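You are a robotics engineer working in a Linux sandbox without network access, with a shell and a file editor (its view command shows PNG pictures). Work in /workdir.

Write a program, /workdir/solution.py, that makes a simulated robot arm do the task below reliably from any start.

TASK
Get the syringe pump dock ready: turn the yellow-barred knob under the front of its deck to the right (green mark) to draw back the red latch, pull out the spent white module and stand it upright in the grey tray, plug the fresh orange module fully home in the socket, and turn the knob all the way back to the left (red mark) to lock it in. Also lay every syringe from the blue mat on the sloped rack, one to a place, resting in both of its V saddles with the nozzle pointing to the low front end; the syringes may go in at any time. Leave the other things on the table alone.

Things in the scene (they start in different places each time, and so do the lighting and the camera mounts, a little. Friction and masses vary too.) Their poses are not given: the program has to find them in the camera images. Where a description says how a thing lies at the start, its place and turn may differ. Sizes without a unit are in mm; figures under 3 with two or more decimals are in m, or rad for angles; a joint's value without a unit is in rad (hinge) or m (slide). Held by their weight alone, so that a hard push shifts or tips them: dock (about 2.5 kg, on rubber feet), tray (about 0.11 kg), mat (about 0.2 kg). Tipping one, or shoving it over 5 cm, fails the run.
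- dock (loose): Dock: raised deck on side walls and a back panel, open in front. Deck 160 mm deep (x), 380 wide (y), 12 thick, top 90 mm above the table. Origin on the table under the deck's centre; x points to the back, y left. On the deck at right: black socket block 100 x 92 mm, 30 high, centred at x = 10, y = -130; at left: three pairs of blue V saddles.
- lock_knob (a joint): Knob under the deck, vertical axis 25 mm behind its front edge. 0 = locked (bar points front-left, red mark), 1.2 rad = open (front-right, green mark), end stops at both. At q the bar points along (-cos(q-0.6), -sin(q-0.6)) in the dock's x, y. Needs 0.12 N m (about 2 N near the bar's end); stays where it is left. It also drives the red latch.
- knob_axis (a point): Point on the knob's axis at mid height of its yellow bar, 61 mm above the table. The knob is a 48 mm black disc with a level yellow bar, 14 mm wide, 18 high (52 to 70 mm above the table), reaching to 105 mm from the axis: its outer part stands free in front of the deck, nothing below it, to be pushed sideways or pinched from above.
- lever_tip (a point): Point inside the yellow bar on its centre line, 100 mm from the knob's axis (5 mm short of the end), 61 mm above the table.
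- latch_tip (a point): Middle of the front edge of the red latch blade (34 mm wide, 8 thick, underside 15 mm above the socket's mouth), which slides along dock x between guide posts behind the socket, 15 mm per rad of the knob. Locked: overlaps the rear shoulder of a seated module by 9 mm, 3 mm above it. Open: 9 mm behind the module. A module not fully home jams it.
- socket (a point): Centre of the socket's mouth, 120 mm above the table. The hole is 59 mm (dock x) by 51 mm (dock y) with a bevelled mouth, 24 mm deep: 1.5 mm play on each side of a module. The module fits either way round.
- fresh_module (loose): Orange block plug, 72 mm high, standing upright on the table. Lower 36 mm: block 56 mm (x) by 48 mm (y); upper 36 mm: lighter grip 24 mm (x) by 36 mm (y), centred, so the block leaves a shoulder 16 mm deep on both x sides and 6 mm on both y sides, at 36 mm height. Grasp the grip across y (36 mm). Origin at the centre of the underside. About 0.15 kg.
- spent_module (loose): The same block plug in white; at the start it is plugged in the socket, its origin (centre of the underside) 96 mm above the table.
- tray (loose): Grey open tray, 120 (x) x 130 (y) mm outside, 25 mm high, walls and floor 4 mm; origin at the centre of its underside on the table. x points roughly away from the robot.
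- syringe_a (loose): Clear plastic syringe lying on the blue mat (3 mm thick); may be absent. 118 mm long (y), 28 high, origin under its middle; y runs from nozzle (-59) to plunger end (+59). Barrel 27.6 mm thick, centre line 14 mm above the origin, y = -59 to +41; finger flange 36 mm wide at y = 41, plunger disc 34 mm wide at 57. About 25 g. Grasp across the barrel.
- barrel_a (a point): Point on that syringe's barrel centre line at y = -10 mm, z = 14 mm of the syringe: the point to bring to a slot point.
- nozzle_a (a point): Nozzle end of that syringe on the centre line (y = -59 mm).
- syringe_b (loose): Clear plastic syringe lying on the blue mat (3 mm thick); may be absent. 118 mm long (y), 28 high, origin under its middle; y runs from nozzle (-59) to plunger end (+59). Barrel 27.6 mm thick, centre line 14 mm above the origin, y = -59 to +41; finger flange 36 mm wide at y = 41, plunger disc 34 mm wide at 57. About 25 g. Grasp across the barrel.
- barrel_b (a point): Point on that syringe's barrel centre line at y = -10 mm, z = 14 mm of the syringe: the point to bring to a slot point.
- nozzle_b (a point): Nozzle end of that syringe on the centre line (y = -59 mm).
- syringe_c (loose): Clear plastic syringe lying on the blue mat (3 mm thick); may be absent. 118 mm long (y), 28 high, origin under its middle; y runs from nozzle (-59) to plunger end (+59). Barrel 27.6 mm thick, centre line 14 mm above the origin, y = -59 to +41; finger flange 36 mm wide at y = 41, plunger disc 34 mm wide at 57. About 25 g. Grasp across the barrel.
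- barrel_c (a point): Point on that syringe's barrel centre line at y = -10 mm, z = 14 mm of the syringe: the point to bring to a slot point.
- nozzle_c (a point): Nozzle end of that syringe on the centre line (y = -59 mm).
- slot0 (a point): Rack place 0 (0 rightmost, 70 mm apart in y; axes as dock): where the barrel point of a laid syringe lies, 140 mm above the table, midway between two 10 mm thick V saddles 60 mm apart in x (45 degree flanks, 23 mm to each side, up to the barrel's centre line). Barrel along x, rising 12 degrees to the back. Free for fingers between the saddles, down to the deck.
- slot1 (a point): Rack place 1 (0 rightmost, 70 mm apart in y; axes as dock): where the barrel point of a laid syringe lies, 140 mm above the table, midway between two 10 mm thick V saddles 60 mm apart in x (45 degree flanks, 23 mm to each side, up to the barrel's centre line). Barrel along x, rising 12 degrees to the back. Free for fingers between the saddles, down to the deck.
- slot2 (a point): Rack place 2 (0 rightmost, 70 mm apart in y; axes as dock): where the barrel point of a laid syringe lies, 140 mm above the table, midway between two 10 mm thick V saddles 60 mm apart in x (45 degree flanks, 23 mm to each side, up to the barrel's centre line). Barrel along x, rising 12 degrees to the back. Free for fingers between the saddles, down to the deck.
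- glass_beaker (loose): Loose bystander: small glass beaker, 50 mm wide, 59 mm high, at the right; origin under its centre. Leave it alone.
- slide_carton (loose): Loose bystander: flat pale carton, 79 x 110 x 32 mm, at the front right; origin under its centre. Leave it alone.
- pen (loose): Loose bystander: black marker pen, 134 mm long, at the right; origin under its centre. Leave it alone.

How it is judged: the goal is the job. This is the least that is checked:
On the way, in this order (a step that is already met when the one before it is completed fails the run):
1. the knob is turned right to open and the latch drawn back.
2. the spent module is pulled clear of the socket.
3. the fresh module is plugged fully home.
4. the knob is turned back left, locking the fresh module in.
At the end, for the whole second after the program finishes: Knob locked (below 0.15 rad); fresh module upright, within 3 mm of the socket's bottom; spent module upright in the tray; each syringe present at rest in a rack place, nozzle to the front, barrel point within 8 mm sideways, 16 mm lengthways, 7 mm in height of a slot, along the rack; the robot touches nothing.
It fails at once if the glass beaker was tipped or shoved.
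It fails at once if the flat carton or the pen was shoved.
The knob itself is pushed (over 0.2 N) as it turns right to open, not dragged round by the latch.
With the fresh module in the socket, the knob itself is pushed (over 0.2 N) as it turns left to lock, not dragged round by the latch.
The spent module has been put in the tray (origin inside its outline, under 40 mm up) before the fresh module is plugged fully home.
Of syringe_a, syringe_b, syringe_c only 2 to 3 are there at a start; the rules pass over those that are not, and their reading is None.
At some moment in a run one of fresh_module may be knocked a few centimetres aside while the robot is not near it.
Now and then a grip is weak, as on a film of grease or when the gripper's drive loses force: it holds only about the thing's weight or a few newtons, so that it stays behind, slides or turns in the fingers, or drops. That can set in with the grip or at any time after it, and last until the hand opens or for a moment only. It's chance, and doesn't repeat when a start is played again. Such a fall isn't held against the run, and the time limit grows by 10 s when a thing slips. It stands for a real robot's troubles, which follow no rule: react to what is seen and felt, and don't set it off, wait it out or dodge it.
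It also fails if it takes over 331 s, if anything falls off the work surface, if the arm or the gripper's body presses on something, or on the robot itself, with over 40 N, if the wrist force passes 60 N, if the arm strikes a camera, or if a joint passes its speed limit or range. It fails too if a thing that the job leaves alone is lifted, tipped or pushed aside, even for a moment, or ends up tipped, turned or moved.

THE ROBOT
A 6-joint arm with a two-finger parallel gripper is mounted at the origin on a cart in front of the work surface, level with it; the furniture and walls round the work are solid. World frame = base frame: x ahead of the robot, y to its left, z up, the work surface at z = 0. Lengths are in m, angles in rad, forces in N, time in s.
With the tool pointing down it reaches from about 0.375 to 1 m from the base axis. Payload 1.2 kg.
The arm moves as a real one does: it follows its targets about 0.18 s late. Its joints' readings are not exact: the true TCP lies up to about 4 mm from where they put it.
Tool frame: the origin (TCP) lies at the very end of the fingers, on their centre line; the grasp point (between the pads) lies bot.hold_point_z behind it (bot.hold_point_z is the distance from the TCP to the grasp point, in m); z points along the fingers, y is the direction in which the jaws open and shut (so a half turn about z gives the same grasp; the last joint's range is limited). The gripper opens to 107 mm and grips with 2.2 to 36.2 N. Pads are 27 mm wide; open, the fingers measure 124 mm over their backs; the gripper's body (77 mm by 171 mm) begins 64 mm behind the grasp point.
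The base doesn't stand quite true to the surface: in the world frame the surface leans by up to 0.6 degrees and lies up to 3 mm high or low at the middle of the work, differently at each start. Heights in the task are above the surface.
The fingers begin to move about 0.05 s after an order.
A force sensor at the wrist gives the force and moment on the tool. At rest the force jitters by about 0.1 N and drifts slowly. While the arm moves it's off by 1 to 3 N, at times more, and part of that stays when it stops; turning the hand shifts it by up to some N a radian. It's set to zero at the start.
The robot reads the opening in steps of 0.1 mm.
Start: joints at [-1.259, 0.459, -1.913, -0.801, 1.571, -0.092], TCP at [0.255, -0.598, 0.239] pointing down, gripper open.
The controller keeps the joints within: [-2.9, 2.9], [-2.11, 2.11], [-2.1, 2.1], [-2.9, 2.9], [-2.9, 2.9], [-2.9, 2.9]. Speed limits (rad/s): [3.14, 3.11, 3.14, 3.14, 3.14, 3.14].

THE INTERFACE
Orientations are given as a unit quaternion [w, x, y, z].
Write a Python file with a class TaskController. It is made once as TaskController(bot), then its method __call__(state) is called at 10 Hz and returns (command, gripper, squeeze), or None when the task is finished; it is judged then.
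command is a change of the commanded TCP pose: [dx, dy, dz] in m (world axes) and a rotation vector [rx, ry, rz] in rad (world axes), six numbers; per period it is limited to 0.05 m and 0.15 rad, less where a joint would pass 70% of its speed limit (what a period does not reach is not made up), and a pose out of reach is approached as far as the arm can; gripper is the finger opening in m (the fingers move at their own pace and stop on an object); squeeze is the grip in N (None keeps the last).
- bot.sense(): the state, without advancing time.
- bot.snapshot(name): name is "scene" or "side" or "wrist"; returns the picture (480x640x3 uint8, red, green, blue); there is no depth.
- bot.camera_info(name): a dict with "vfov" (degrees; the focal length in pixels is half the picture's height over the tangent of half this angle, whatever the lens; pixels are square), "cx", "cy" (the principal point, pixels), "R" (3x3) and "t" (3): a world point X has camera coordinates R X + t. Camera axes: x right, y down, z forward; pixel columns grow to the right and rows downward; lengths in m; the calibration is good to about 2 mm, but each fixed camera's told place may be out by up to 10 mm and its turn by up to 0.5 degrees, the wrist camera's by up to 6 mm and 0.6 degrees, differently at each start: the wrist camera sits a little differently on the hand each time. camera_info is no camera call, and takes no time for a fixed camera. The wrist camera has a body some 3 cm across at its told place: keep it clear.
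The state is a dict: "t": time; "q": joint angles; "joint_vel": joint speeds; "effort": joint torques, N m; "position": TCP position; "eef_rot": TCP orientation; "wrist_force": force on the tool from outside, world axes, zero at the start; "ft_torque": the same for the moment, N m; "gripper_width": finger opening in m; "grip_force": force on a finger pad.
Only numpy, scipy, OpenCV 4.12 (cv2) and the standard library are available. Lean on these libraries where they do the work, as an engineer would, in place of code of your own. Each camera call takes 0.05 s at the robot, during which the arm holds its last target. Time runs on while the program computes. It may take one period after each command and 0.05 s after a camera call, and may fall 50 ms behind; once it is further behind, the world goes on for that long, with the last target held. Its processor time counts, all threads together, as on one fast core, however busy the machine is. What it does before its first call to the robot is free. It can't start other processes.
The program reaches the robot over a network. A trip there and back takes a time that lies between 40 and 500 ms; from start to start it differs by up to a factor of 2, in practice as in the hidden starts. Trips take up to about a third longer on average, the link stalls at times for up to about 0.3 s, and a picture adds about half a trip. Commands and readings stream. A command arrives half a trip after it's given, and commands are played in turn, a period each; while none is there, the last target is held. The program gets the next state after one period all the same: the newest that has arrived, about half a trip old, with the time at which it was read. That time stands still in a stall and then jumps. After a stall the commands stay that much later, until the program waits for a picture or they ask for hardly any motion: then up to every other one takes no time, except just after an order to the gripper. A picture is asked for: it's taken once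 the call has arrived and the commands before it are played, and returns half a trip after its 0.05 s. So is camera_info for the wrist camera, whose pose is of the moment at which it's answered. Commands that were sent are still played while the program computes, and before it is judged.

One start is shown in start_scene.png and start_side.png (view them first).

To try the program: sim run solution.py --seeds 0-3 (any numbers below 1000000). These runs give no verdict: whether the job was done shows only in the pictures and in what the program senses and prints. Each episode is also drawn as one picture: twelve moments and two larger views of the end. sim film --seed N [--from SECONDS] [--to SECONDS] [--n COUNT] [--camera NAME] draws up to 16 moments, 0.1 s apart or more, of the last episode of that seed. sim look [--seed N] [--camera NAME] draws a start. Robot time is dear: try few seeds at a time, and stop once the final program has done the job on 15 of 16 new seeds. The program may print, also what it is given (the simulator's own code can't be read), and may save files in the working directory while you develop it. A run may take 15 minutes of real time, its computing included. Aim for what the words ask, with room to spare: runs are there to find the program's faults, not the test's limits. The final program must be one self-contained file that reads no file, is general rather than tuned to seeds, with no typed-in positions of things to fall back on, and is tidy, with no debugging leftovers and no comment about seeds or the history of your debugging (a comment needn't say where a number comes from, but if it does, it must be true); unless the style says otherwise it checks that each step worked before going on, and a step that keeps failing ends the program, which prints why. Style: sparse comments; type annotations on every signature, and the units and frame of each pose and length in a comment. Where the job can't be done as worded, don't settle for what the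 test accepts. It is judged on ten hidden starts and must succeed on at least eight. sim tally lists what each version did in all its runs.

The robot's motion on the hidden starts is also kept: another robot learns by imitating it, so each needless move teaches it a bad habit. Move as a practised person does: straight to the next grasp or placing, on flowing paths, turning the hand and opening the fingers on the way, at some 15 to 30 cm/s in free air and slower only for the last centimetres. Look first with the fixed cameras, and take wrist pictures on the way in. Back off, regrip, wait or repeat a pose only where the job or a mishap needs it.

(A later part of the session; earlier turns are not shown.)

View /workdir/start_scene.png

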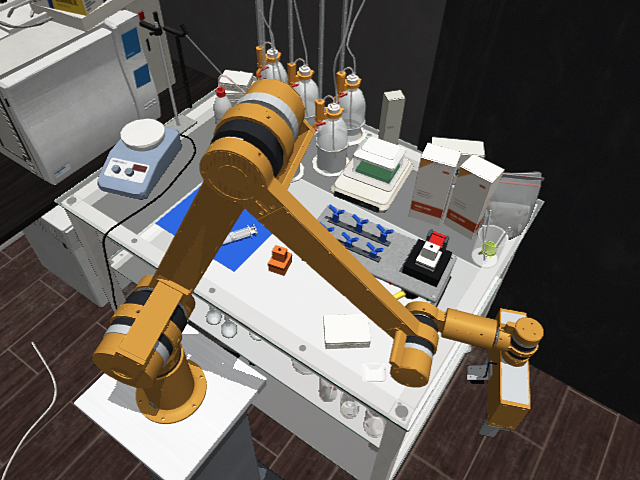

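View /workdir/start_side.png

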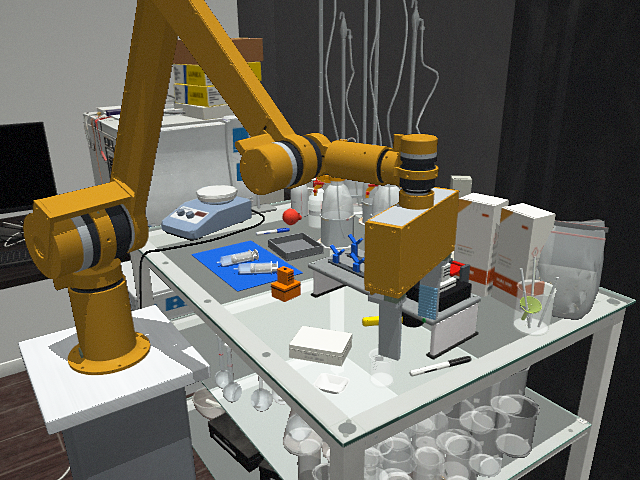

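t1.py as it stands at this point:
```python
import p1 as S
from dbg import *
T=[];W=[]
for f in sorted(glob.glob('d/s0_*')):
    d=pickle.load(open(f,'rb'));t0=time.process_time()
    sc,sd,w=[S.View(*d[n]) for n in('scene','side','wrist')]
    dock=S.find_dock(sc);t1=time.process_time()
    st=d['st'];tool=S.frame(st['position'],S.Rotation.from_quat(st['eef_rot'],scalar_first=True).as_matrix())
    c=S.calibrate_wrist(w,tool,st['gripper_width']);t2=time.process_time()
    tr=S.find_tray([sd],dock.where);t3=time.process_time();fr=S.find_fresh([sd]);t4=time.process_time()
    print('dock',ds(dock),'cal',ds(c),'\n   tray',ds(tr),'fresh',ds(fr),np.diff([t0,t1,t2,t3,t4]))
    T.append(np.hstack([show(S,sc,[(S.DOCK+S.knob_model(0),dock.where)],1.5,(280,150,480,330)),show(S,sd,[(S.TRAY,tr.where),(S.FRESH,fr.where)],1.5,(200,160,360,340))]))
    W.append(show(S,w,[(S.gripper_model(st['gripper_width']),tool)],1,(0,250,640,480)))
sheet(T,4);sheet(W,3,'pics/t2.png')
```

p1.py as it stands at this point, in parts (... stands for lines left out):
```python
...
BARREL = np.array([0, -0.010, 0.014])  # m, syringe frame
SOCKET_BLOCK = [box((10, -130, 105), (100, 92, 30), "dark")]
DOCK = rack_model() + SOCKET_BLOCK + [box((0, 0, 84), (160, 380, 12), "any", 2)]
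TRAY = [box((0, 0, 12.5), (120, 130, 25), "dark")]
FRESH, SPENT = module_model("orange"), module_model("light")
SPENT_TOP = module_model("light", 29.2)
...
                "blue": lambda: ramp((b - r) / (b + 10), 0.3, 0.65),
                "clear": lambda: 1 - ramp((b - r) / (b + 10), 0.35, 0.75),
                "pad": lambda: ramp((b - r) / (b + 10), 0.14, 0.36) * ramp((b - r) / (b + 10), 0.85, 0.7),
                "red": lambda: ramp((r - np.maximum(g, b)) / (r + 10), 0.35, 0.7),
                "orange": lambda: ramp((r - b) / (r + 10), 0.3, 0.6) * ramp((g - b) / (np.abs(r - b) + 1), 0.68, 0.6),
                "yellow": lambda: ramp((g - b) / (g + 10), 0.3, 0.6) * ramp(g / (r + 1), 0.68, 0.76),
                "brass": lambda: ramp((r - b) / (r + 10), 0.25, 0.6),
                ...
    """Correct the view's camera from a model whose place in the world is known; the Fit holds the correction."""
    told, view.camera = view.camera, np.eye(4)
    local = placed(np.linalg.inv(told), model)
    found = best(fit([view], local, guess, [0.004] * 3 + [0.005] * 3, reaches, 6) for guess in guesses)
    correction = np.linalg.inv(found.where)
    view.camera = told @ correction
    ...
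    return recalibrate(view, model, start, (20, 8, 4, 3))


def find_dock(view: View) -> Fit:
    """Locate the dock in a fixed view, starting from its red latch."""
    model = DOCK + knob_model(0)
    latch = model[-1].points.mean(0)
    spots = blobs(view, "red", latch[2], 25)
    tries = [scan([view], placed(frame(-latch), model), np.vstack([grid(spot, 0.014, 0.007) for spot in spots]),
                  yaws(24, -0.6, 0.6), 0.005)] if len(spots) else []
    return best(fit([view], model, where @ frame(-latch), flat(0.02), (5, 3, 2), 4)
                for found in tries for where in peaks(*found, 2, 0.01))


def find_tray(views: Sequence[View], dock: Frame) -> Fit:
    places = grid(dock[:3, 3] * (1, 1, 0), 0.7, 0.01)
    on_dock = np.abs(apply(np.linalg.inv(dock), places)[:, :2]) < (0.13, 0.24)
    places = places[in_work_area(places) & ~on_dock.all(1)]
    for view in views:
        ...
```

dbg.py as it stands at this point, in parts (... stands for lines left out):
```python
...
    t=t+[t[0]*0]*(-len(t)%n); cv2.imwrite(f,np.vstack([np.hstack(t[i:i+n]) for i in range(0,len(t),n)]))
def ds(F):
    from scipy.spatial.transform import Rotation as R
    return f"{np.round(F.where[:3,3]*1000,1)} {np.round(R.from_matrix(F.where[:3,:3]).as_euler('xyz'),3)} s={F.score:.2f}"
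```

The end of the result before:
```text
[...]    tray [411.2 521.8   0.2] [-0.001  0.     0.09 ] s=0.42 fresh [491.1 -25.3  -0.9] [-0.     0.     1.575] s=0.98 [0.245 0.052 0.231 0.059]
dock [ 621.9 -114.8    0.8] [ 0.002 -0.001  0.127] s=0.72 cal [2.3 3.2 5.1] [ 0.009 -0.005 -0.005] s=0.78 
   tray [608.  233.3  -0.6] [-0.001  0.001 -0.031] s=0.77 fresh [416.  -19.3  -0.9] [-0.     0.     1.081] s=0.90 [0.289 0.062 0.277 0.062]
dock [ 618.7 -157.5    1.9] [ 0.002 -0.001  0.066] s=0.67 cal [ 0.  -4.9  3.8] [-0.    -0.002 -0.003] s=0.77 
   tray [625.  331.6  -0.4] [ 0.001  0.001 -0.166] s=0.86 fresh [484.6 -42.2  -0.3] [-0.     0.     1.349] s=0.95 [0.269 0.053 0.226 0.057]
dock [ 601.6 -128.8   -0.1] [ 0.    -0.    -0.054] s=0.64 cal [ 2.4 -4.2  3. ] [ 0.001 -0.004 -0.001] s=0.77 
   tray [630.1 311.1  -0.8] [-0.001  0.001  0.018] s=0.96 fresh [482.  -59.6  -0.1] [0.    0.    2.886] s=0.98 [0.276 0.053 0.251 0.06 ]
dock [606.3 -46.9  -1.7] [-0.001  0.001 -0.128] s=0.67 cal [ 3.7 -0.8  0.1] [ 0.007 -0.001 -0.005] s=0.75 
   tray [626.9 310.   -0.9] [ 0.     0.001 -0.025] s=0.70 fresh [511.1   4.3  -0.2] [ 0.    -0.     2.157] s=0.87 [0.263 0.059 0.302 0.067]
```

View /workdir/pics/t.png

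View /workdir/pics/t2.png

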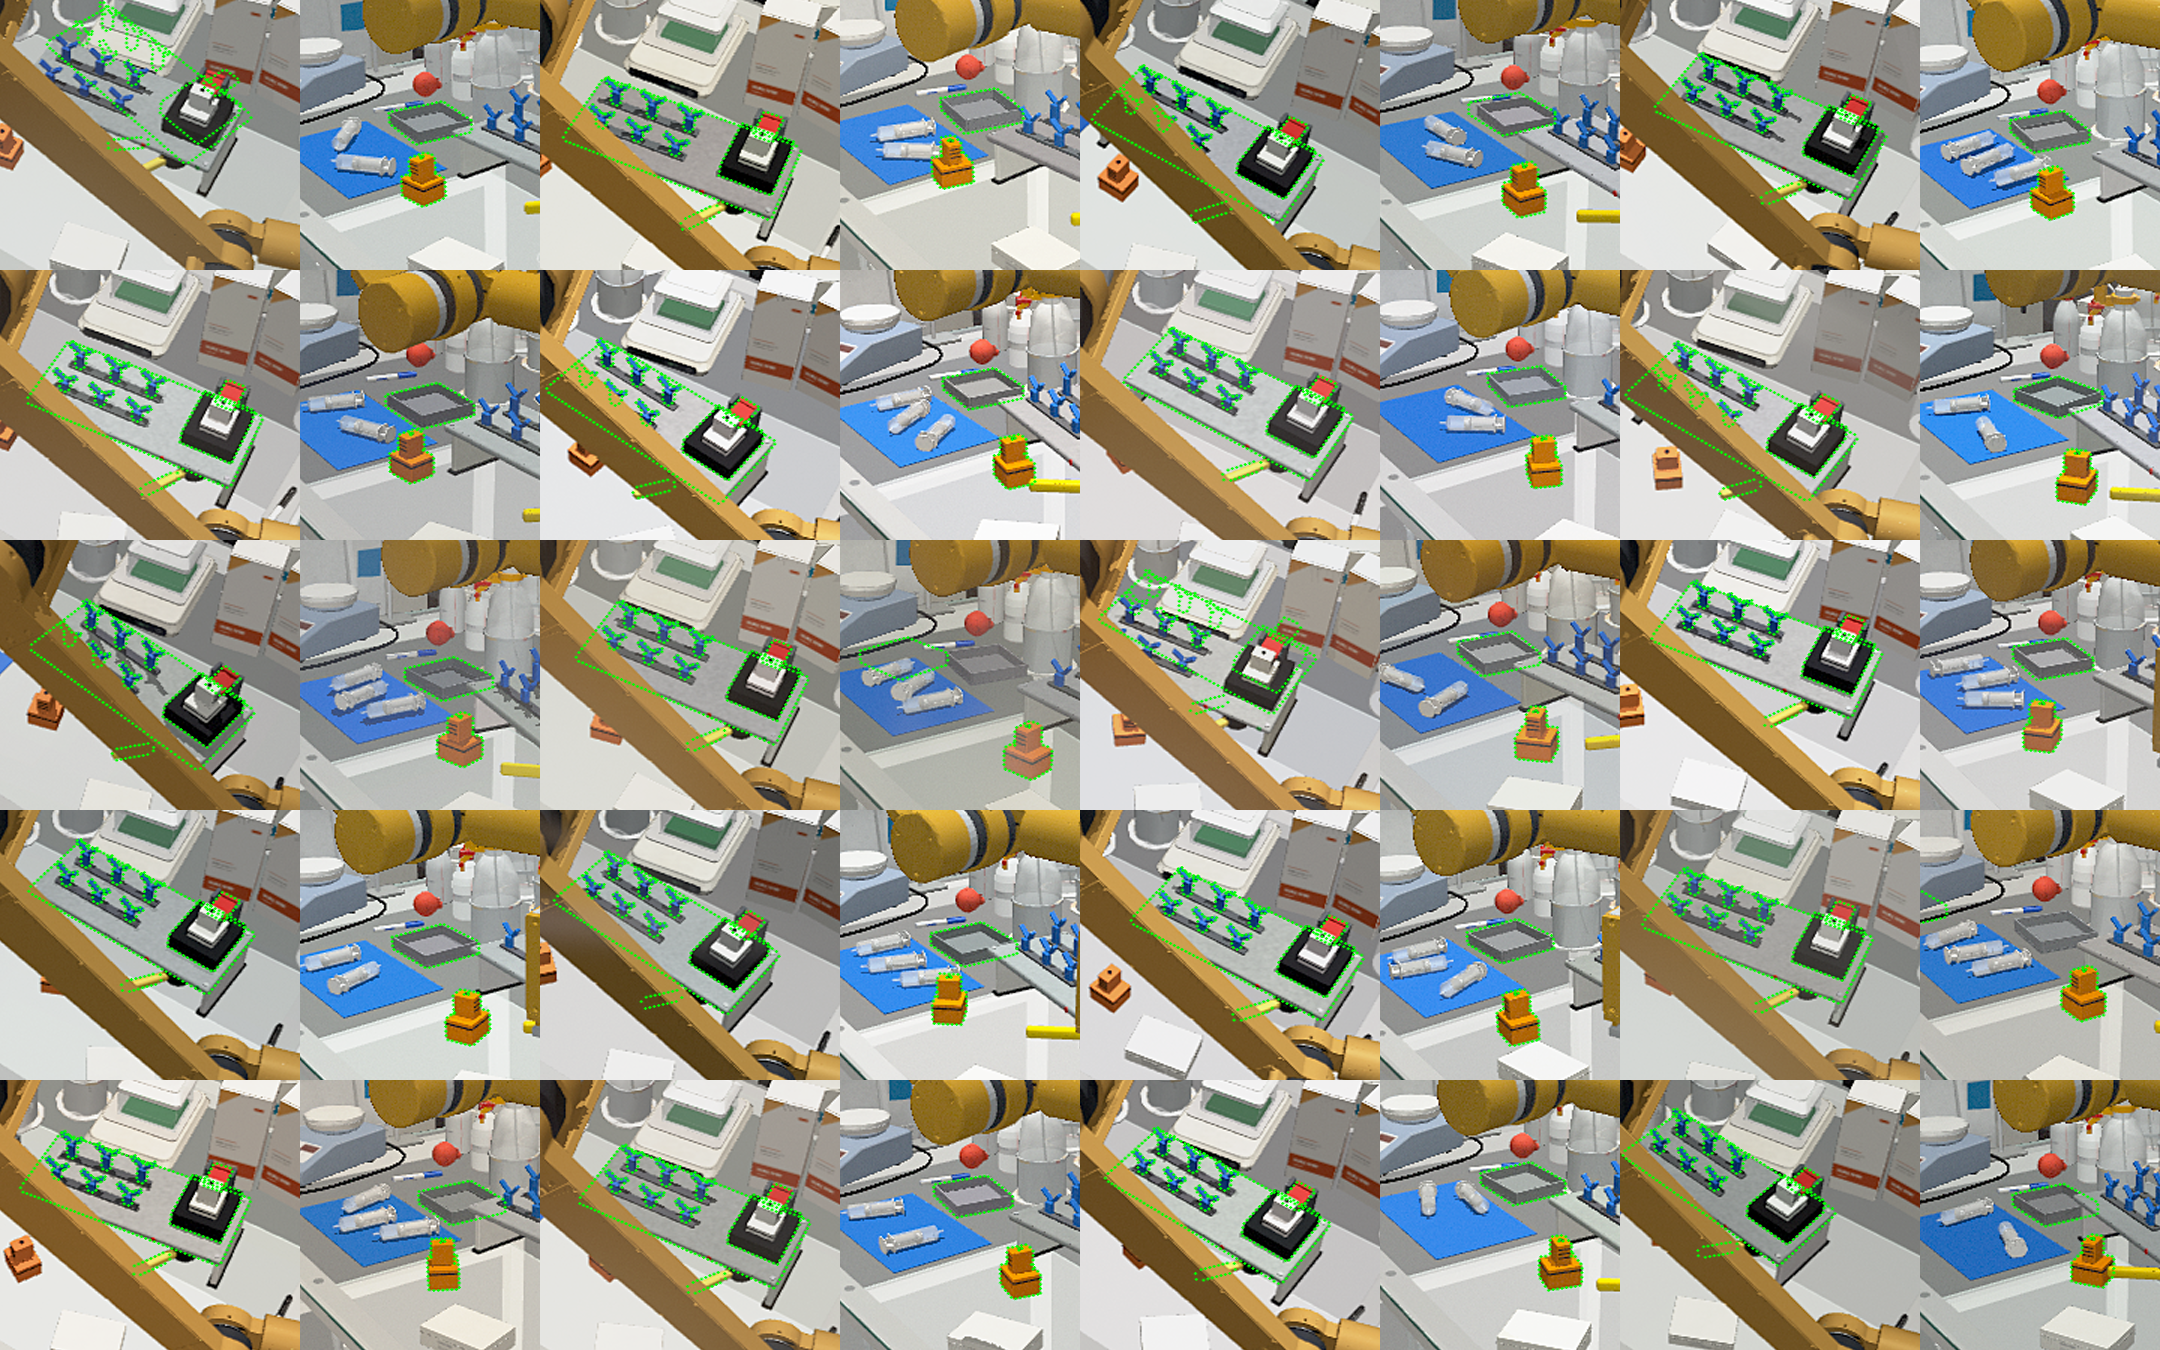

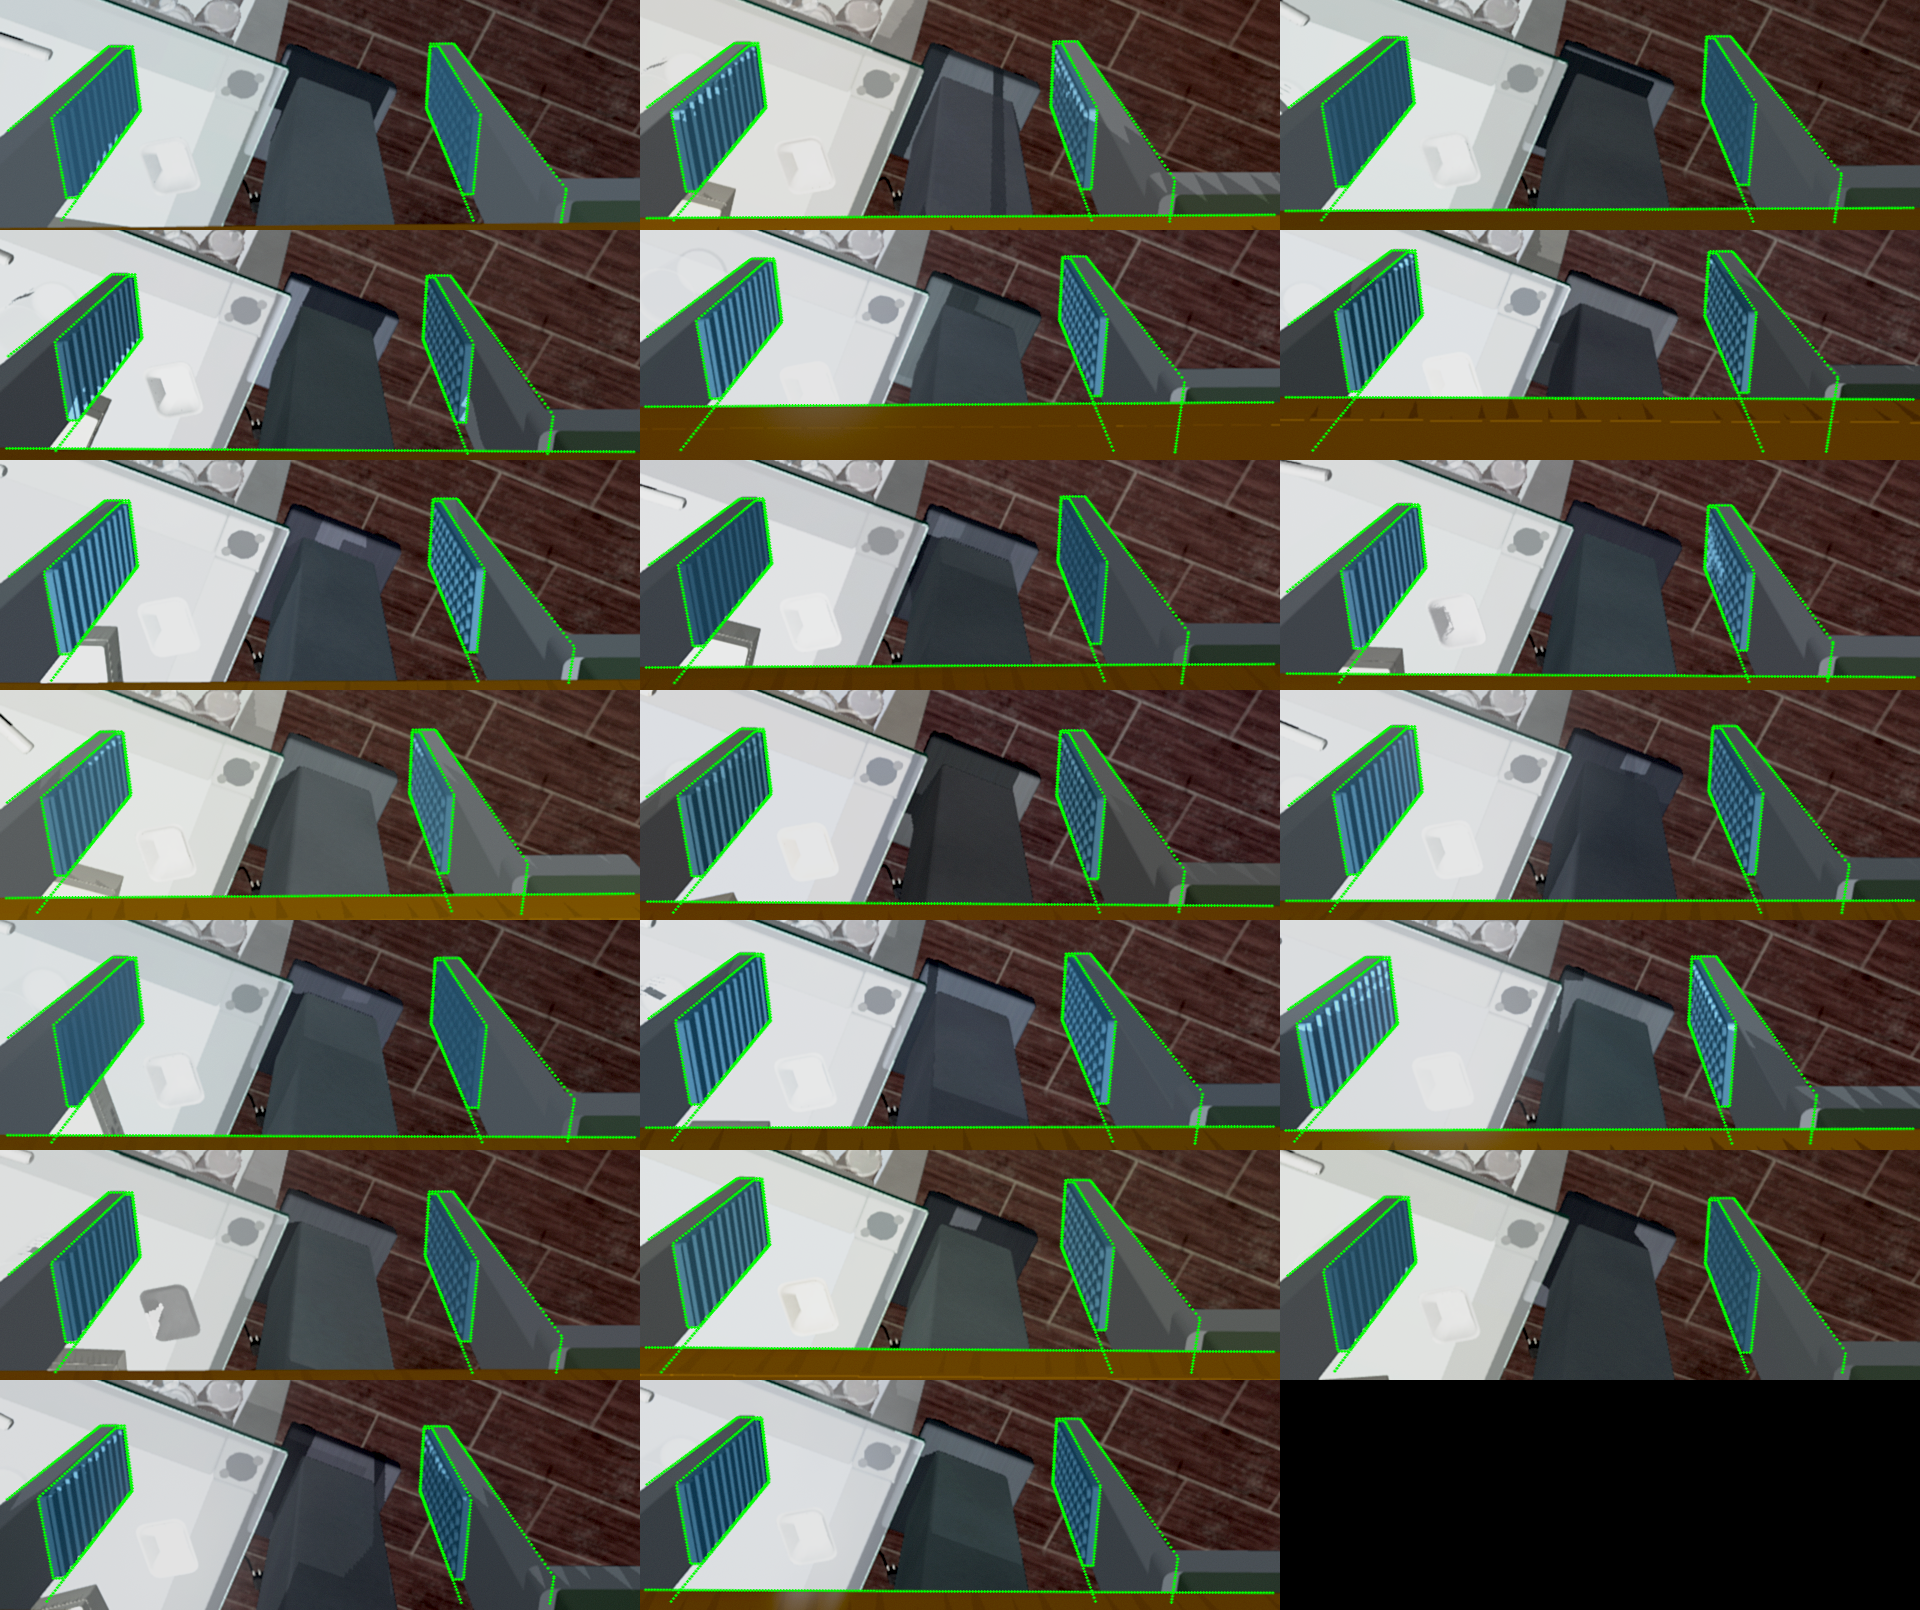

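```bash
cd /workdir; python3 - <<'E'
s=open('p1.py').read()
a=s.index('def find_dock');b=s.index('def find_tray')
s=s[:a]+'''def find_dock(view: View) -> Fit:
    """Locate the dock in a fixed view, starting from its red latch."""
    model = DOCK + knob_model(0)
    latch = model[-1].points.mean(0)
    places = grid((0, 0, latch[2]), 0.8, 0.007)
    places = places[in_work_area(places)]
    places = places[pick(view.map("red"), view.project(places)[0]) > 0.6]
    if not len(places):
        return best([])
    guesses = peaks(*scan([view], placed(frame(-latch), model), places, yaws(17, -0.4, 0.45), 0.005), 3, 0.01)
    return best(fit([view], model, guess @ frame(-latch), flat(0.02), (5, 3, 2), 4) for guess in guesses)


'''+s[b:]
s=s.replace('''(r + 10), 0.35, 0.7),
                "orange"''','''(r + 10), 0.3, 0.6) * ramp((g - b) / (np.abs(r - b) + 1), 0.2, 0.12),
                "orange"''')
s=s.replace('(120, 130, 25), "dark"','(120, 130, 25), "grey"').replace('''                "dot":''','''                "grey": lambda: -5 * self.map("light"),
                "dot":''')
s=s.replace("[0.004] * 3 + [0.005] * 3","[0.004] * 3 + [0.008] * 3")
open('p1.py','w').write(s)
E
OMP_NUM_THREADS=1 python3 t1.py | grep -o -E "(dock|tray)[^s]*s=...." | paste - -
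cat > p2.py <<'E'


# ---------------------------------------------------------------- motion

Motion = Generator[Array, None, Any]

FAST, BRISK, SLOW, CREEP = 0.28, 0.12, 0.06, 0.02  # m/s
TURN_RATE = 1.25  # rad/s
PERIOD = 0.1  # s
BLEND = np.array([1, 2, 2, 2, 1]) / 8
CRASH_FORCE = 22.0  # N


class Fault(Exception):
    """A step went wrong."""


class Dropped(Fault):
    """The thing has left the fingers."""


class Leg(NamedTuple):
    """A straight stretch of a path: its end, its speed (m/s), the finger opening (m) ordered as it
    begins, and the change of force (N) at which it stops."""
    pose: Pose
    speed: float = FAST
    opening: float | None = None
    feel: float | None = None


class Robot:
    """Keeps the commanded pose, and turns paths into one command a period."""

    def __init__(self, bot: Any) -> None:
        self.bot = bot
        self.state = bot.sense()
        self.target = self.tool()
        self.opening, self.squeeze = self.state["gripper_width"], 10.0
        self.grasp_width: float | None = None
        self.lenses = {name: bot.camera_info(name) for name in ("scene", "side", "wrist")}
        told = {name: np.linalg.inv(frame(info["t"], info["R"])) for name, info in self.lenses.items()}
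        self.mounts = {**told, "wrist": np.linalg.inv(self.target) @ told["wrist"]}

    def tool(self) -> Frame:
        return frame(self.state["position"], Rotation.from_quat(self.state["eef_rot"], scalar_first=True).as_matrix())

    @property
    def pose(self) -> Pose:
        return hand_pose(self.target)

    def command(self, target: Frame) -> Array:
        turn = Rotation.from_matrix(target[:3, :3] @ self.target[:3, :3].T).as_rotvec()
        shift, self.target = target[:3, 3] - self.target[:3, 3], target
        return np.r_[shift, turn]

    def wait(self, periods: int) -> Motion:
        for _ in range(periods):
            yield np.zeros(6)

    def fold_wrist(self, goal: Pose) -> Motion:
        """Swing to a pose in joint space, through the straight wrist: the arm starts with its wrist
        turned outwards, and that way it cannot reach the near half of the table."""
        start, end = self.state["q"], inverse(goal)
        speeds = np.convolve(np.ones(33), BLEND)
        for share in np.cumsum(speeds) / speeds.sum():
            yield self.command(forward(start + share * (end - start)))
        yield from self.wait(1)

    def follow(self, *legs: Leg) -> Motion:
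        """Run through the legs with blended corners. Returns the force (N) that stopped a feeling leg, or None."""
        poses = np.array([self.pose] + [leg.pose for leg in legs])
        steps = np.diff(poses, axis=0)
        times = np.r_[0, np.cumsum(np.maximum(np.linalg.norm(steps[:, :3], axis=1) / [leg.speed for leg in legs],
                                              np.linalg.norm(steps[:, 3:], axis=1) / TURN_RATE) + 1e-6)]
        clock = np.arange(1 - len(BLEND) + 1, np.ceil(times[-1] / PERIOD) + len(BLEND)) * PERIOD
        path = np.array([np.convolve(np.interp(clock, times, column), BLEND, "valid") for column in poses.T]).T
        if not reachable(*path[::2], path[-1]):
            raise Fault(f"the way to {np.round(poses[-1], 3)} is out of reach")
        settle = 3 if legs[-1].feel else 0
        forces = [self.state["wrist_force"]]
        baseline = None
        for index, pose in enumerate([*path, *[path[-1]] * settle]):
            leg = legs[int(np.clip(np.searchsorted(times, (index - 1) * PERIOD) - 1, 0, len(legs) - 1))]
            if leg.opening is not None:
                self.opening = leg.opening
            yield self.command(hand_frame(pose))
            force = self.state["wrist_force"]
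            if self.grasp_width and self.state["gripper_width"] < 0.6 * self.grasp_width:
                self.grasp_width = None
                yield from self.brake(path[index:])
                raise Dropped("the fingers closed on nothing")
            if leg.feel:
                baseline = np.median(forces[-5:], axis=0) if baseline is None else baseline
                if np.linalg.norm(force - baseline) > leg.feel:
                    return force - baseline
            if np.linalg.norm(force) > CRASH_FORCE and np.linalg.norm(force) > np.linalg.norm(forces[0]) + 5:
                yield from self.retrace(path[max(index - 6, 0):index])
                raise Fault(f"the hand met {np.linalg.norm(force):.0f} N")
            forces.append(force)
        return None

    def brake(self, path: Array) -> Motion:
        for along in (0.7, 1.1, 1.3):
            yield self.command(hand_frame(np.array([np.interp(along, np.arange(len(path)), column) for column in path.T])))

    def retrace(self, path: Array) -> Motion:
        for pose in path[::-1]:
            yield self.command(hand_frame(pose))

    def close(self, squeeze: float, meanwhile: Callable[[], None] | None = None) -> Motion:
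        """Shut the fingers with a force in N; returns their opening in m."""
        self.opening, self.squeeze = 0.0, squeeze
        yield from self.wait(1)
        if meanwhile:
            meanwhile()
        for _ in range(20):
            before = self.state
            yield from self.wait(1)
            still = abs(self.state["gripper_width"] - before["gripper_width"]) < 0.0004 and self.state["t"] > before["t"]
            if still and (self.state["grip_force"] > 0.4 * squeeze or self.state["gripper_width"] < 0.002):
                break
        return self.state["gripper_width"]

    def release(self, opening: float) -> Motion:
        self.opening, self.grasp_width = opening, None
        for _ in range(15):
            yield from self.wait(1)
            if self.state["gripper_width"] > opening - 0.008:
                return

    def fixed_view(self, name: str) -> View:
        return View(self.bot.snapshot(name), self.lenses[name], self.mounts[name])

    def wrist_view(self) -> Motion:
        """Let the arm settle clear of everything, then take a picture."""
        yield from self.wait(2)
        for _ in range(4):
            image = self.bot.snapshot("wrist")
            self.state = self.bot.sense()
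            if np.abs(self.state["joint_vel"]).max() < 0.015:
                break
        self.target = self.tool()
        view = View(image, self.lenses["wrist"], self.target @ self.mounts["wrist"])
        view.hide(placed(self.target, gripper_model(self.state["gripper_width"])))
        view.hidden[405:] = True
        return view


# ---------------------------------------------------------------- the job

ATTEMPTS = 4
BAR_GRASP = 0.080  # m from the knob's axis
MODULE_GRASP = 0.046  # m from a module's underside up to the TCP
MODULE_CARRY = 0.170  # m, underside of a module that passes over the rack
SYRINGE_GRASP = 0.009  # m from the barrel's centre line down to the TCP


def heading_of(where: Frame, axis: int = 0) -> float:
    return bearing(where[:3, axis])


class TaskController:
    def __init__(self, bot: Any) -> None:
        self.robot = Robot(bot)
        self.script = self.run()
        self.dock = self.tray = self.fresh = np.eye(4)
        self.syringes: list[Frame] = []

    def __call__(self, state: dict[str, Any]) -> tuple[Array, float, float] | None:
        self.robot.state = state
        try:
            return next(self.script), self.robot.opening, self.robot.squeeze
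        except StopIteration:
            return None
        except Fault as fault:
            print(f"Stopped: {fault}")
            return None

    def run(self) -> Motion:
        yield from self.survey()
        yield from self.turn_knob(0, KNOB_OPEN)
        yield from self.remove_spent()
        yield from self.plug_fresh()
        yield from self.approach_knob(KNOB_OPEN)
        yield from self.turn_knob(KNOB_OPEN, 0)
        for slot in range(len(self.syringes)):
            yield from self.rack_syringe(slot)
        r=self.robot
        yield from r.follow(Leg(raised(r.pose,0.03),BRISK),Leg(np.r_[apply(self.dock,(-0.02,0.05,0.24)),heading_of(self.dock),.2,0]))
        view=yield from r.wrist_view()
        r.fixed_view('scene');r.fixed_view('side')

    def survey(self) -> Motion:
        robot = self.robot
        scene = robot.fixed_view("scene")
        wrist = View(robot.bot.snapshot("wrist"), robot.lenses["wrist"], robot.target @ robot.mounts["wrist"])
        mount = calibrate_wrist(wrist, robot.target, robot.opening)
        dock = find_dock(scene)
        note('cal',mount);note('dock0',dock)
        if mount.score < 0.4 or dock.score < 0.3:
            raise Fault("the cameras do not show the dock and the fingers")
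        robot.mounts["wrist"] = robot.mounts["wrist"] @ mount.where
        self.dock = dock.where
        robot.opening = 0.03
        yield from robot.fold_wrist(self.knob_lookout(0))
        view = yield from robot.wrist_view()
        self.side = robot.fixed_view("side")
        model = DOCK + knob_model(0) + placed(SEAT, SPENT_TOP)
        start = peaks(*scan([view], model, grid(self.dock[:3, 3], 0.03, 0.004), [self.dock[:3, :3]], 0.003), 1, 0)[0]
        found = fit([view], model, start, [0.02, 0.02, 0.004, 0.008, 0.008, 0.05], (12, 8, 4, 3))
        note('dock1',found,view,model)
        self.dock = found.where
        for name, fixed in (("scene", scene), ("side", self.side)):
            c=recalibrate(fixed, model, [np.eye(4)], (8, 5, 3, 2))
            note(name,c)
            robot.mounts[name] = fixed.camera

    def bar_pose(self, angle: float) -> Pose:
        point = KNOB_AXIS + rot(2, angle - 0.6) @ (-BAR_GRASP, 0, -0.005)
        return np.r_[apply(self.dock, point), heading_of(self.dock) + angle - 0.6, 0.25, 0]

    def knob_lookout(self, angle: float) -> Pose:
        return self.bar_pose(angle) + np.r_[self.dock[:3, 0] * 0.025 + (0, 0, 0.13), (0.6 - angle) / 2, 0.1, 0]

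    def approach_knob(self, angle: float) -> Motion:
        robot = self.robot
        yield from robot.follow(Leg(raised(robot.pose, 0.045), BRISK), Leg(self.knob_lookout(angle), opening=0.03))
        view = yield from robot.wrist_view()
        model = DOCK + knob_model(angle)
        found = fit([view], model, self.dock, [0.002, 0.002, 0.002, 0.004, 0.004, 0.01])
        note('dock',found,view,model)
        self.dock = found.where
        m = fit([view], module_model("orange",29.2), self.dock@SEAT, [0.001, 0.001, 0.01, 0.01, 0.01, 0.02])
        note('seated',m,view,module_model("orange",29.2)); note('rel',Fit(np.linalg.inv(self.dock@SEAT)@m.where,0))

    def turn_knob(self, start: float, stop: float) -> Motion:
        robot = self.robot
        grasp = self.bar_pose(start)
        yield from robot.follow(Leg(raised(grasp, 0.035), 0.2), Leg(grasp, 0.08))
        width = yield from robot.close(6)
        log('bar width',width)
        way = np.sign(stop - start)
        force = yield from robot.follow(*[Leg(self.bar_pose(a), 0.1) for a in np.linspace(start, stop - way * 0.08, 8)[1:]],
                                        Leg(self.bar_pose(stop + way * 0.05), CREEP, feel=4))
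        log('knob',force,robot.state['gripper_width'])
        yield from robot.release(0.028)

    def module_pose(self, module: Frame, tilt: float) -> Pose:
        return np.r_[apply(module, (0, 0, MODULE_GRASP)), heading_of(module), tilt, 0]

    def remove_spent(self) -> Motion:
        robot = self.robot
        hover = self.module_pose(self.dock @ SEAT, 0.45) + np.r_[-0.02 * self.dock[:3, 0] + (0, 0, 0.06), 0, 0, 0]
        here = robot.pose
        yield from robot.follow(Leg(raised(here, 0.03), BRISK), Leg(np.r_[here[:2], 0.17, (here[3:] + hover[3:]) / 2], opening=0.056), Leg(hover))
        view = yield from robot.wrist_view()
        model = DOCK + knob_model(KNOB_OPEN)
        found = fit([view], model, self.dock, [0.002, 0.002, 0.002, 0.004, 0.004, 0.01])
        note('dock',found,view,model)
        self.dock = found.where
        m = fit([view], SPENT_TOP, self.dock@SEAT, [0.002, 0.002, 0.001, 0.005, 0.005, 0.02])
        note('spent',m,view,SPENT_TOP); note('rel',Fit(np.linalg.inv(self.dock@SEAT)@m.where,0))
        grasp = self.module_pose(m.where, 0.45)
        yield from robot.follow(Leg(raised(grasp, 0.025), BRISK), Leg(grasp, SLOW))

        def locate_tray() -> None:
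            found = find_tray([self.side], self.dock)
            note('tray0',found)
            self.tray = found.where
        robot.grasp_width = yield from robot.close(20, locate_tray)
        log('width',robot.grasp_width)
        held = np.linalg.inv(robot.target) @ m.where
        heading = bearing(self.tray[:3, 3]) * 0.6
        over = np.r_[self.tray[:2, 3] - (0.01, 0), MODULE_GRASP + 0.075, heading, 0.45, 0]
        top = MODULE_CARRY + MODULE_GRASP
        past = np.r_[apply(self.dock, (-0.03, 0.25, top)), heading, 0.45, 0]
        yield from robot.follow(Leg(raised(grasp, 0.03), SLOW), Leg(np.r_[apply(self.dock, (-0.02, -0.11, top+.005)), grasp[3:]], 0.2), Leg(past), Leg(over))
        view = yield from robot.wrist_view()
        m = fit([view], module_model("any"), robot.target @ held, [0.003, 0.003, 0.003, 0.01, 0.05, 0.01])
        note('held',m,view,SPENT); note('rel',Fit(np.linalg.inv(robot.target@held)@m.where,0))
        view.hide(placed(m.where, SPENT))
        start = peaks(*scan([view], TRAY, grid(self.tray[:3, 3], 0.04, 0.004), [self.tray[:3, :3]], 0.003), 1, 0)[0]
        found = fit([view], TRAY, start, flat(0.02), (12, 8, 4, 3))
        note('tray',found,view,TRAY)
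        down = np.r_[found.where[:3, 3] + (0, 0, MODULE_GRASP + 0.004), heading, 0.45, 0]
        force = yield from robot.follow(Leg(raised(down, 0.03), 0.15), Leg(raised(down, 0.007), 0.08), Leg(raised(down, -0.007), CREEP, feel=3))
        log('tray touch',force,robot.state['position'][2]-down[2])
        yield from robot.release(0.056)
        scene = robot.fixed_view("scene")
        found = find_fresh([scene])
        note('fresh0',found,scene,FRESH)
        self.fresh = found.where
        self.mat = find_mat(scene)
        ss=find_syringes(scene, self.mat, 0.003)
        for s in ss: note('syr0',s,scene,SYRINGE_ON_MAT)
        self.syringes = [s.where for s in ss]

    def plug_fresh(self) -> Motion:
        robot = self.robot

        def facing(module: Frame, heading: float) -> Frame:
            return frame(module[:3, 3], rot(2, heading + wrap(heading_of(module) - heading, np.pi)))
        module = facing(self.fresh, heading_of(self.dock))
        tilt = 0.25
        hover = raised(self.module_pose(module, tilt), 0.08)
        yield from robot.follow(Leg(raised(robot.pose, 0.035), BRISK), Leg(raised(robot.pose, 0.08)), Leg(hover))
        view = yield from robot.wrist_view()
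        found = find_upright([view], FRESH, grid(module[:3, 3], 0.06, 0.004), 0.003)
        note('fresh',found,view,FRESH)
        module = facing(found.where, hover[3])
        grasp = self.module_pose(module, tilt)
        yield from robot.follow(Leg(raised(grasp, 0.035), 0.15), Leg(grasp, SLOW))
        robot.grasp_width = yield from robot.close(20)
        log('width',robot.grasp_width)
        held = np.linalg.inv(robot.target) @ module
        seat = self.module_pose(self.dock @ SEAT, tilt)
        hover = raised(seat, 0.05)
        mid = (grasp + hover) / 2
        yield from robot.follow(Leg(raised(grasp, 0.02), BRISK), Leg(np.r_[(3*grasp[:2]+hover[:2])/4, 0.20, (3*grasp[3:]+hover[3:])/4]), Leg(np.r_[mid[:2],.205,mid[3:]]), Leg(hover))
        view = yield from robot.wrist_view()
        m = fit([view], FRESH, robot.target @ held, [0.003, 0.003, 0.003, 0.01, 0.05, 0.01])
        note('held',m,view,FRESH); note('rel',Fit(np.linalg.inv(robot.target@held)@m.where,0))
        held = np.linalg.inv(robot.target) @ m.where
        view.hide(placed(m.where, FRESH))
        model = DOCK + knob_model(KNOB_OPEN)
        found = fit([view], model, self.dock, [0.001, 0.001, 0.001, 0.003, 0.003, 0.005])
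        note('dock',found,view,model)
        self.dock = found.where
        seat = hand_pose(self.dock @ SEAT @ np.linalg.inv(held))
        force = yield from robot.follow(Leg(raised(seat, 0.032), SLOW), Leg(raised(seat, -0.004), 0.025, feel=7))
        log('seat touch',force,robot.state['position'][2]-seat[2])
        yield from robot.release(0.056)

    def rack_syringe(self, slot: int) -> Motion:
        robot = self.robot
        syringe = min(self.syringes, key=lambda s: span(s[:3, 3], self.dock[:3, 3]))

        def grasp_of(syringe: Frame) -> Pose:
            point = apply(syringe, BARREL) - (0, 0, SYRINGE_GRASP)
            base = inverse(np.r_[point, 0, 0, 0])[0]
            return np.r_[point, base + np.clip(wrap(heading_of(syringe, 1) - base), -2.86, 2.86), 0, 0]
        hover = raised(grasp_of(syringe), 0.11)
        here = robot.pose
        high = np.r_[here[:2], max(here[2] + 0.05, 0.13), here[3:]]
        mid = (high + hover) / 2
        yield from robot.follow(Leg(raised(here, 0.03), BRISK), Leg(high), Leg(np.r_[mid[:2], high[2], mid[3:]], opening=0.044), Leg(hover))
        view = yield from robot.wrist_view()
        ss = find_syringes(view, self.mat, 0.003)
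        for s in ss: note('syr',s,view,SYRINGE_ON_MAT)
        self.syringes = [s for s in self.syringes if s is not syringe]
        syringe = min(ss, key=lambda s: span(s.where[:3, 3], syringe[:3, 3])).where
        grasp = grasp_of(syringe)
        yield from robot.follow(Leg(raised(grasp, 0.035), 0.2), Leg(grasp, SLOW))
        robot.grasp_width = yield from robot.close(12)
        log('width',robot.grasp_width)
        held = frame((0, 0, -SYRINGE_GRASP), DOWN @ rot(2, -np.pi / 2)) @ frame(-BARREL)
        rest = self.dock @ frame(SLOTS[slot], rot(1, -RACK_SLOPE) @ rot(2, -np.pi / 2)) @ frame(-BARREL)
        hover = raised(hand_pose(rest @ np.linalg.inv(held)), 0.045)
        way = grasp + 0.35 * (hover - grasp)
        yield from robot.follow(Leg(raised(grasp, 0.03), BRISK), Leg(np.r_[way[:2], 0.185, way[3:]]), Leg(hover))
        view = yield from robot.wrist_view()
        m = fit([view], SYRINGE, robot.target @ held, [0.003, 0.003, 0.003, 0.05, 0.01, 0.01])
        note('held',m,view,SYRINGE); note('rel',Fit(np.linalg.inv(robot.target@held)@m.where,0))
        down = hand_pose(rest @ np.linalg.inv(held))
        force = yield from robot.follow(Leg(raised(down, 0.008), 0.08), Leg(raised(down, -0.003), CREEP, feel=2))
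        log('rack touch',force,robot.state['position'][2]-down[2])
        yield from robot.release(0.044)
E
cat > hook.py <<'E'

import pickle as _pk, time as _tm, os as _os
np.set_printoptions(precision=4,suppress=True,linewidth=200)
_L={'log':[],'views':[],'notes':[]};_R=[]
def log(*a): print(f"{_R[0].state['t']:.1f}",*a)
def note(n,F,view=None,model=None):
    log(n,np.round(F.where[:3,3]*1000,1),np.round(Rotation.from_matrix(F.where[:3,:3]).as_euler('xyz'),3),f's={F.score:.2f}')
    if view is not None: _L['notes'].append((n,view._id,F.where,[tuple(p) for p in model],view.camera))
_vi=View.__init__
def _vinit(self,image,info,camera=None):
    _vi(self,image,info,camera);self._id=len(_L['views']);_L['views'].append(dict(im=image,info=info,cam=self.camera,st=_R[0].state))
View.__init__=_vinit
_TC=TaskController
class TaskController(_TC):
    def __init__(self,bot):
        _TC.__init__(self,bot);_R[:]=[self.robot]
        self.name='d/r_%04d.pk'%(int(abs(self.robot.lenses['scene']['t'][0])*1e6)%10000);print(self.name)
    def __call__(self,st):
        try: r=_TC.__call__(self,st)
        except Exception:
            import traceback;print(traceback.format_exc());r=None
        _L['log'].append((st,self.robot.target,self.robot.opening))
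        if r is None: _pk.dump(_L,open(self.name,'wb'))
        return r
E
cat > rv.py <<'E'
import sys,p1 as S
from dbg import *
L=pickle.load(open(f'd/r_{sys.argv[1]}.pk','rb'));T=[]
ids=[int(a) for a in sys.argv[2:]] or range(len(L['views']))
for i in ids:
    v=L['views'][i];V=S.View(v['im'],v['info'],v['cam']);it=[]
    for n,j,w,m,c in L['notes']:
        if j==i: V.camera=c;it.append(([S.Part(*p) for p in m],w))
    o=show(S,V,it,.75 if len(ids)>6 else 1);cv2.putText(o,f"{i} {v['st']['t']:.1f}",(5,20),0,.6,(255,0,255),2);T.append(o)
sheet(T,4 if len(ids)>6 else 3)
E
cat p1.py p2.py hook.py > dev.py; sim run dev.py --seeds 0
```

```text
dock [ 613.1 -116.7    1.5] [ 0.003 -0.     0.058] s=0.67	tray [616.  298.4  -0.7] [ 0.001  0.001 -0.133] s=0.80
dock [ 582.8 -160.1   -0.5] [0.    0.001 0.132] s=0.74	tray [620.2 247.4  -0.8] [-0.002  0.001 -0.187] s=0.89
dock [ 561.3 -126.    -1.4] [-0.001  0.001  0.032] s=0.51	tray [614.7 290.5  -0.2] [0.    0.001 0.013] s=0.65
dock [ 600.6 -168.3   -1. ] [0.002 0.001 0.049] s=0.72	tray [629.5 332.1  -0.1] [ 0.002  0.    -0.158] s=0.91
dock [ 570.3 -176.8    0.8] [ 0.    -0.     0.105] s=0.67	tray [596.5 236.3  -0.6] [-0.002  0.    -0.005] s=0.98
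dock [ 565.  -121.7   -1.4] [-0.002  0.    -0.133] s=0.53	tray [631.3 336.6  -0.8] [ 0.     0.001 -0.107] s=0.84
dock [ 629.5 -158.8    1.7] [ 0.003  0.    -0.034] s=0.75	tray [652.5 321.8  -0.2] [ 0.     0.001 -0.197] s=1.00
dock [ 550.6 -148.9   -0.4] [ 0.001  0.001 -0.09 ] s=0.47	tray [617.  299.7  -0.8] [-0.001 -0.     0.254] s=0.81
dock [ 557.5 -148.6   -2.5] [-0.002  0.001 -0.134] s=0.54	tray [617.3 272.7  -0.5] [-0.001  0.     0.068] s=0.85
dock [ 619.1 -167.3    2.4] [0.002 0.001 0.087] s=0.68	tray [631.8 309.4  -1.1] [-0.001  0.001 -0.14 ] s=0.93
dock [ 616.  -101.8   -0.7] [-0.     0.001  0.093] s=0.60	tray [604.8 279.6   0. ] [-0.001  0.001 -0.203] s=0.67
dock [ 637.4 -139.3    1.2] [0.002 0.001 0.084] s=0.77	tray [612.5 308.6  -0.8] [-0.002  0.001 -0.12 ] s=0.91
dock [ 633.6 -135.2    0.1] [ 0.001  0.001 -0.052] s=0.77	tray [617.7 272.1  -0.6] [-0.002  0.001  0.003] s=0.89
dock [ 587.5 -123.7   -0.3] [-0.001 -0.001 -0.092] s=0.57	tray [596.2 276.5  -0.6] [-0.001  0.001 -0.03 ] s=0.83
dock [ 617.  -204.2   -1.8] [ 0.001  0.002 -0.028] s=0.68	tray [610.9 283.1  -0.5] [0.    0.001 0.013] s=0.76
dock [ 629.8 -117.8    2.1] [ 0.002 -0.001  0.111] s=0.71	tray [612.2 262.4  -0.8] [-0.002  0.001 -0.152] s=0.79
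dock [ 621.7 -114.8    0.8] [ 0.002 -0.001  0.127] s=0.72	tray [608.  232.9  -0.5] [-0.001  0.001 -0.031] s=0.85
dock [ 618.8 -157.3    1.8] [ 0.002 -0.001  0.066] s=0.68	tray [624.8 332.1  -0.4] [ 0.001  0.001 -0.18 ] s=0.86
dock [ 602.1 -128.8   -0.4] [ 0.    -0.    -0.052] s=0.64	tray [630.1 311.1  -0.9] [-0.001  0.001  0.019] s=0.96
dock [606.3 -46.8  -1.5] [-0.001  0.001 -0.129] s=0.68	tray [625.9 308.4  -0.1] [ 0.     0.001 -0.035] s=0.76
seed 0: ran (58.38 s, 0.68 s of it while the program computed)
  peaks (forces smoothed over 0.04 s; joint_speed as a share of its limit): {'wrist_N': 20.81, 'joint_speed': 0.52}
  printed:
    d/r_7519.pk
    0.1 cal [-1.5 -3.8  1.5] [0.001 0.005 0.007] s=0.79
    0.1 dock0 [ 613.1 -116.7    1.6] [ 0.003 -0.001  0.059] s=0.67
    5.1 dock1 [ 607.6 -115.4    2.1] [0.008 0.026 0.079] s=0.71
    5.1 scene [ 0.4  0.9 -0.3] [-0.004  0.001 -0.002] s=0.10
    5.1 side [-0.9 -0.5 -0.1] [ 0.001 -0.003  0.002] s=0.09
    7.3 bar width 0.014207999999999998
    8.7 knob [ 3.1486 -0.3483  4.2761] 0.01406
    11.2 dock [ 610.2 -116.9    0.1] [0.008 0.019 0.075] s=0.67
    11.2 spent [ 630.2 -246.5   96.2] [0.003 0.02  0.074] s=1.00
    11.2 rel [-1.7  0.   1.3] [-0.004  0.001 -0.002] s=0.00
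    12.5 tray0 [613.7 304.3   0.6] [ 0.     0.001 -0.116] s=0.82
    13.0 width 0.035963999999999996
    16.8 held [604.1 304.1  76.5] [ 0.003 -0.011  0.275] s=0.69
    16.8 rel [0.9 0.2 0.6] [-0.001 -0.031 -0.   ] s=0.00
    16.8 tray [623.2 294.3   1.4] [-0.     0.    -0.067] s=0.97
    18.2 tray touch [-0.725  -0.2329  3.2857] 0.0016710532039616172
    18.6 fresh0 [436.8  33.7  -0.2] [-0.    -0.     1.715] s=0.94
    18.6 syr0 [445.5 327.3   3.2] [ 0.    -0.    -0.762] s=0.80
    18.6 syr0 [405.4 186.7   2.7] [ 0.    0.   -2.54] s=0.81
    21.8 fresh [439.3  32.8   0.1] [0.004 0.001 1.732] s=0.98
    23.7 width 0.035963999999999996
    26.6 held [ 630.7 -247.1  147.3] [-0.003  0.002  0.071] s=0.96
    26.6 rel [-1.7 -0.1  2.4] [-0.002  0.002 -0.003] s=0.00
    26.6 dock [ 609.9 -117.6    0. ] [0.007 0.016 0.076] s=0.83
    29.0 seat touch [-0.5813 -0.4608  8.9143] 0.0020249202055333537
    31.5 dock [ 610.2 -115.3    0.3] [0.008 0.014 0.076] s=0.68
    31.5 seated [ 631.9 -246.9   94.7] [0.015 0.015 0.1  ] s=0.75
    31.5 rel [ 0.4 -2.1 -0.5] [0.006 0.001 0.024] s=0.00
    33.4 bar width 0.01406
    34.6 knob [-4.008   1.9277 -1.5929] 0.014652
    38.0 syr [407.5 185.6   6.3] [ 0.003  0.001 -2.467] s=0.87
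    38.0 syr [446.  324.3   4.2] [ 0.003  0.    -0.74 ] s=0.78
    40.0 width 0.027232
    42.9 held [ 625.3 -114.6  173.5] [ 0.202  0.008 -1.498] s=0.85
    42.9 rel [ 0.2  0.8 -0.9] [ 0.006 -0.    -0.004] s=0.00
    44.7 rack touch None -0.0034880517229305685
    48.1 syr [447.5 323.9   7.6] [ 0.003  0.001 -0.742] s=0.84
    50.1 width 0.027232
    53.2 held [619.4 -44.2 172.8] [ 0.219  0.008 -1.496] s=0.90
    53.2 rel [ 0.2  0.4 -1. ] [ 0.024 -0.    -0.003] s=0.00
    54.5 rack touch [-0.4325 -3.635   5.4956] 0.0027879025066610275
seed 0 drawn, picture: /workdir/pics/film_27_0.png
1 run
```

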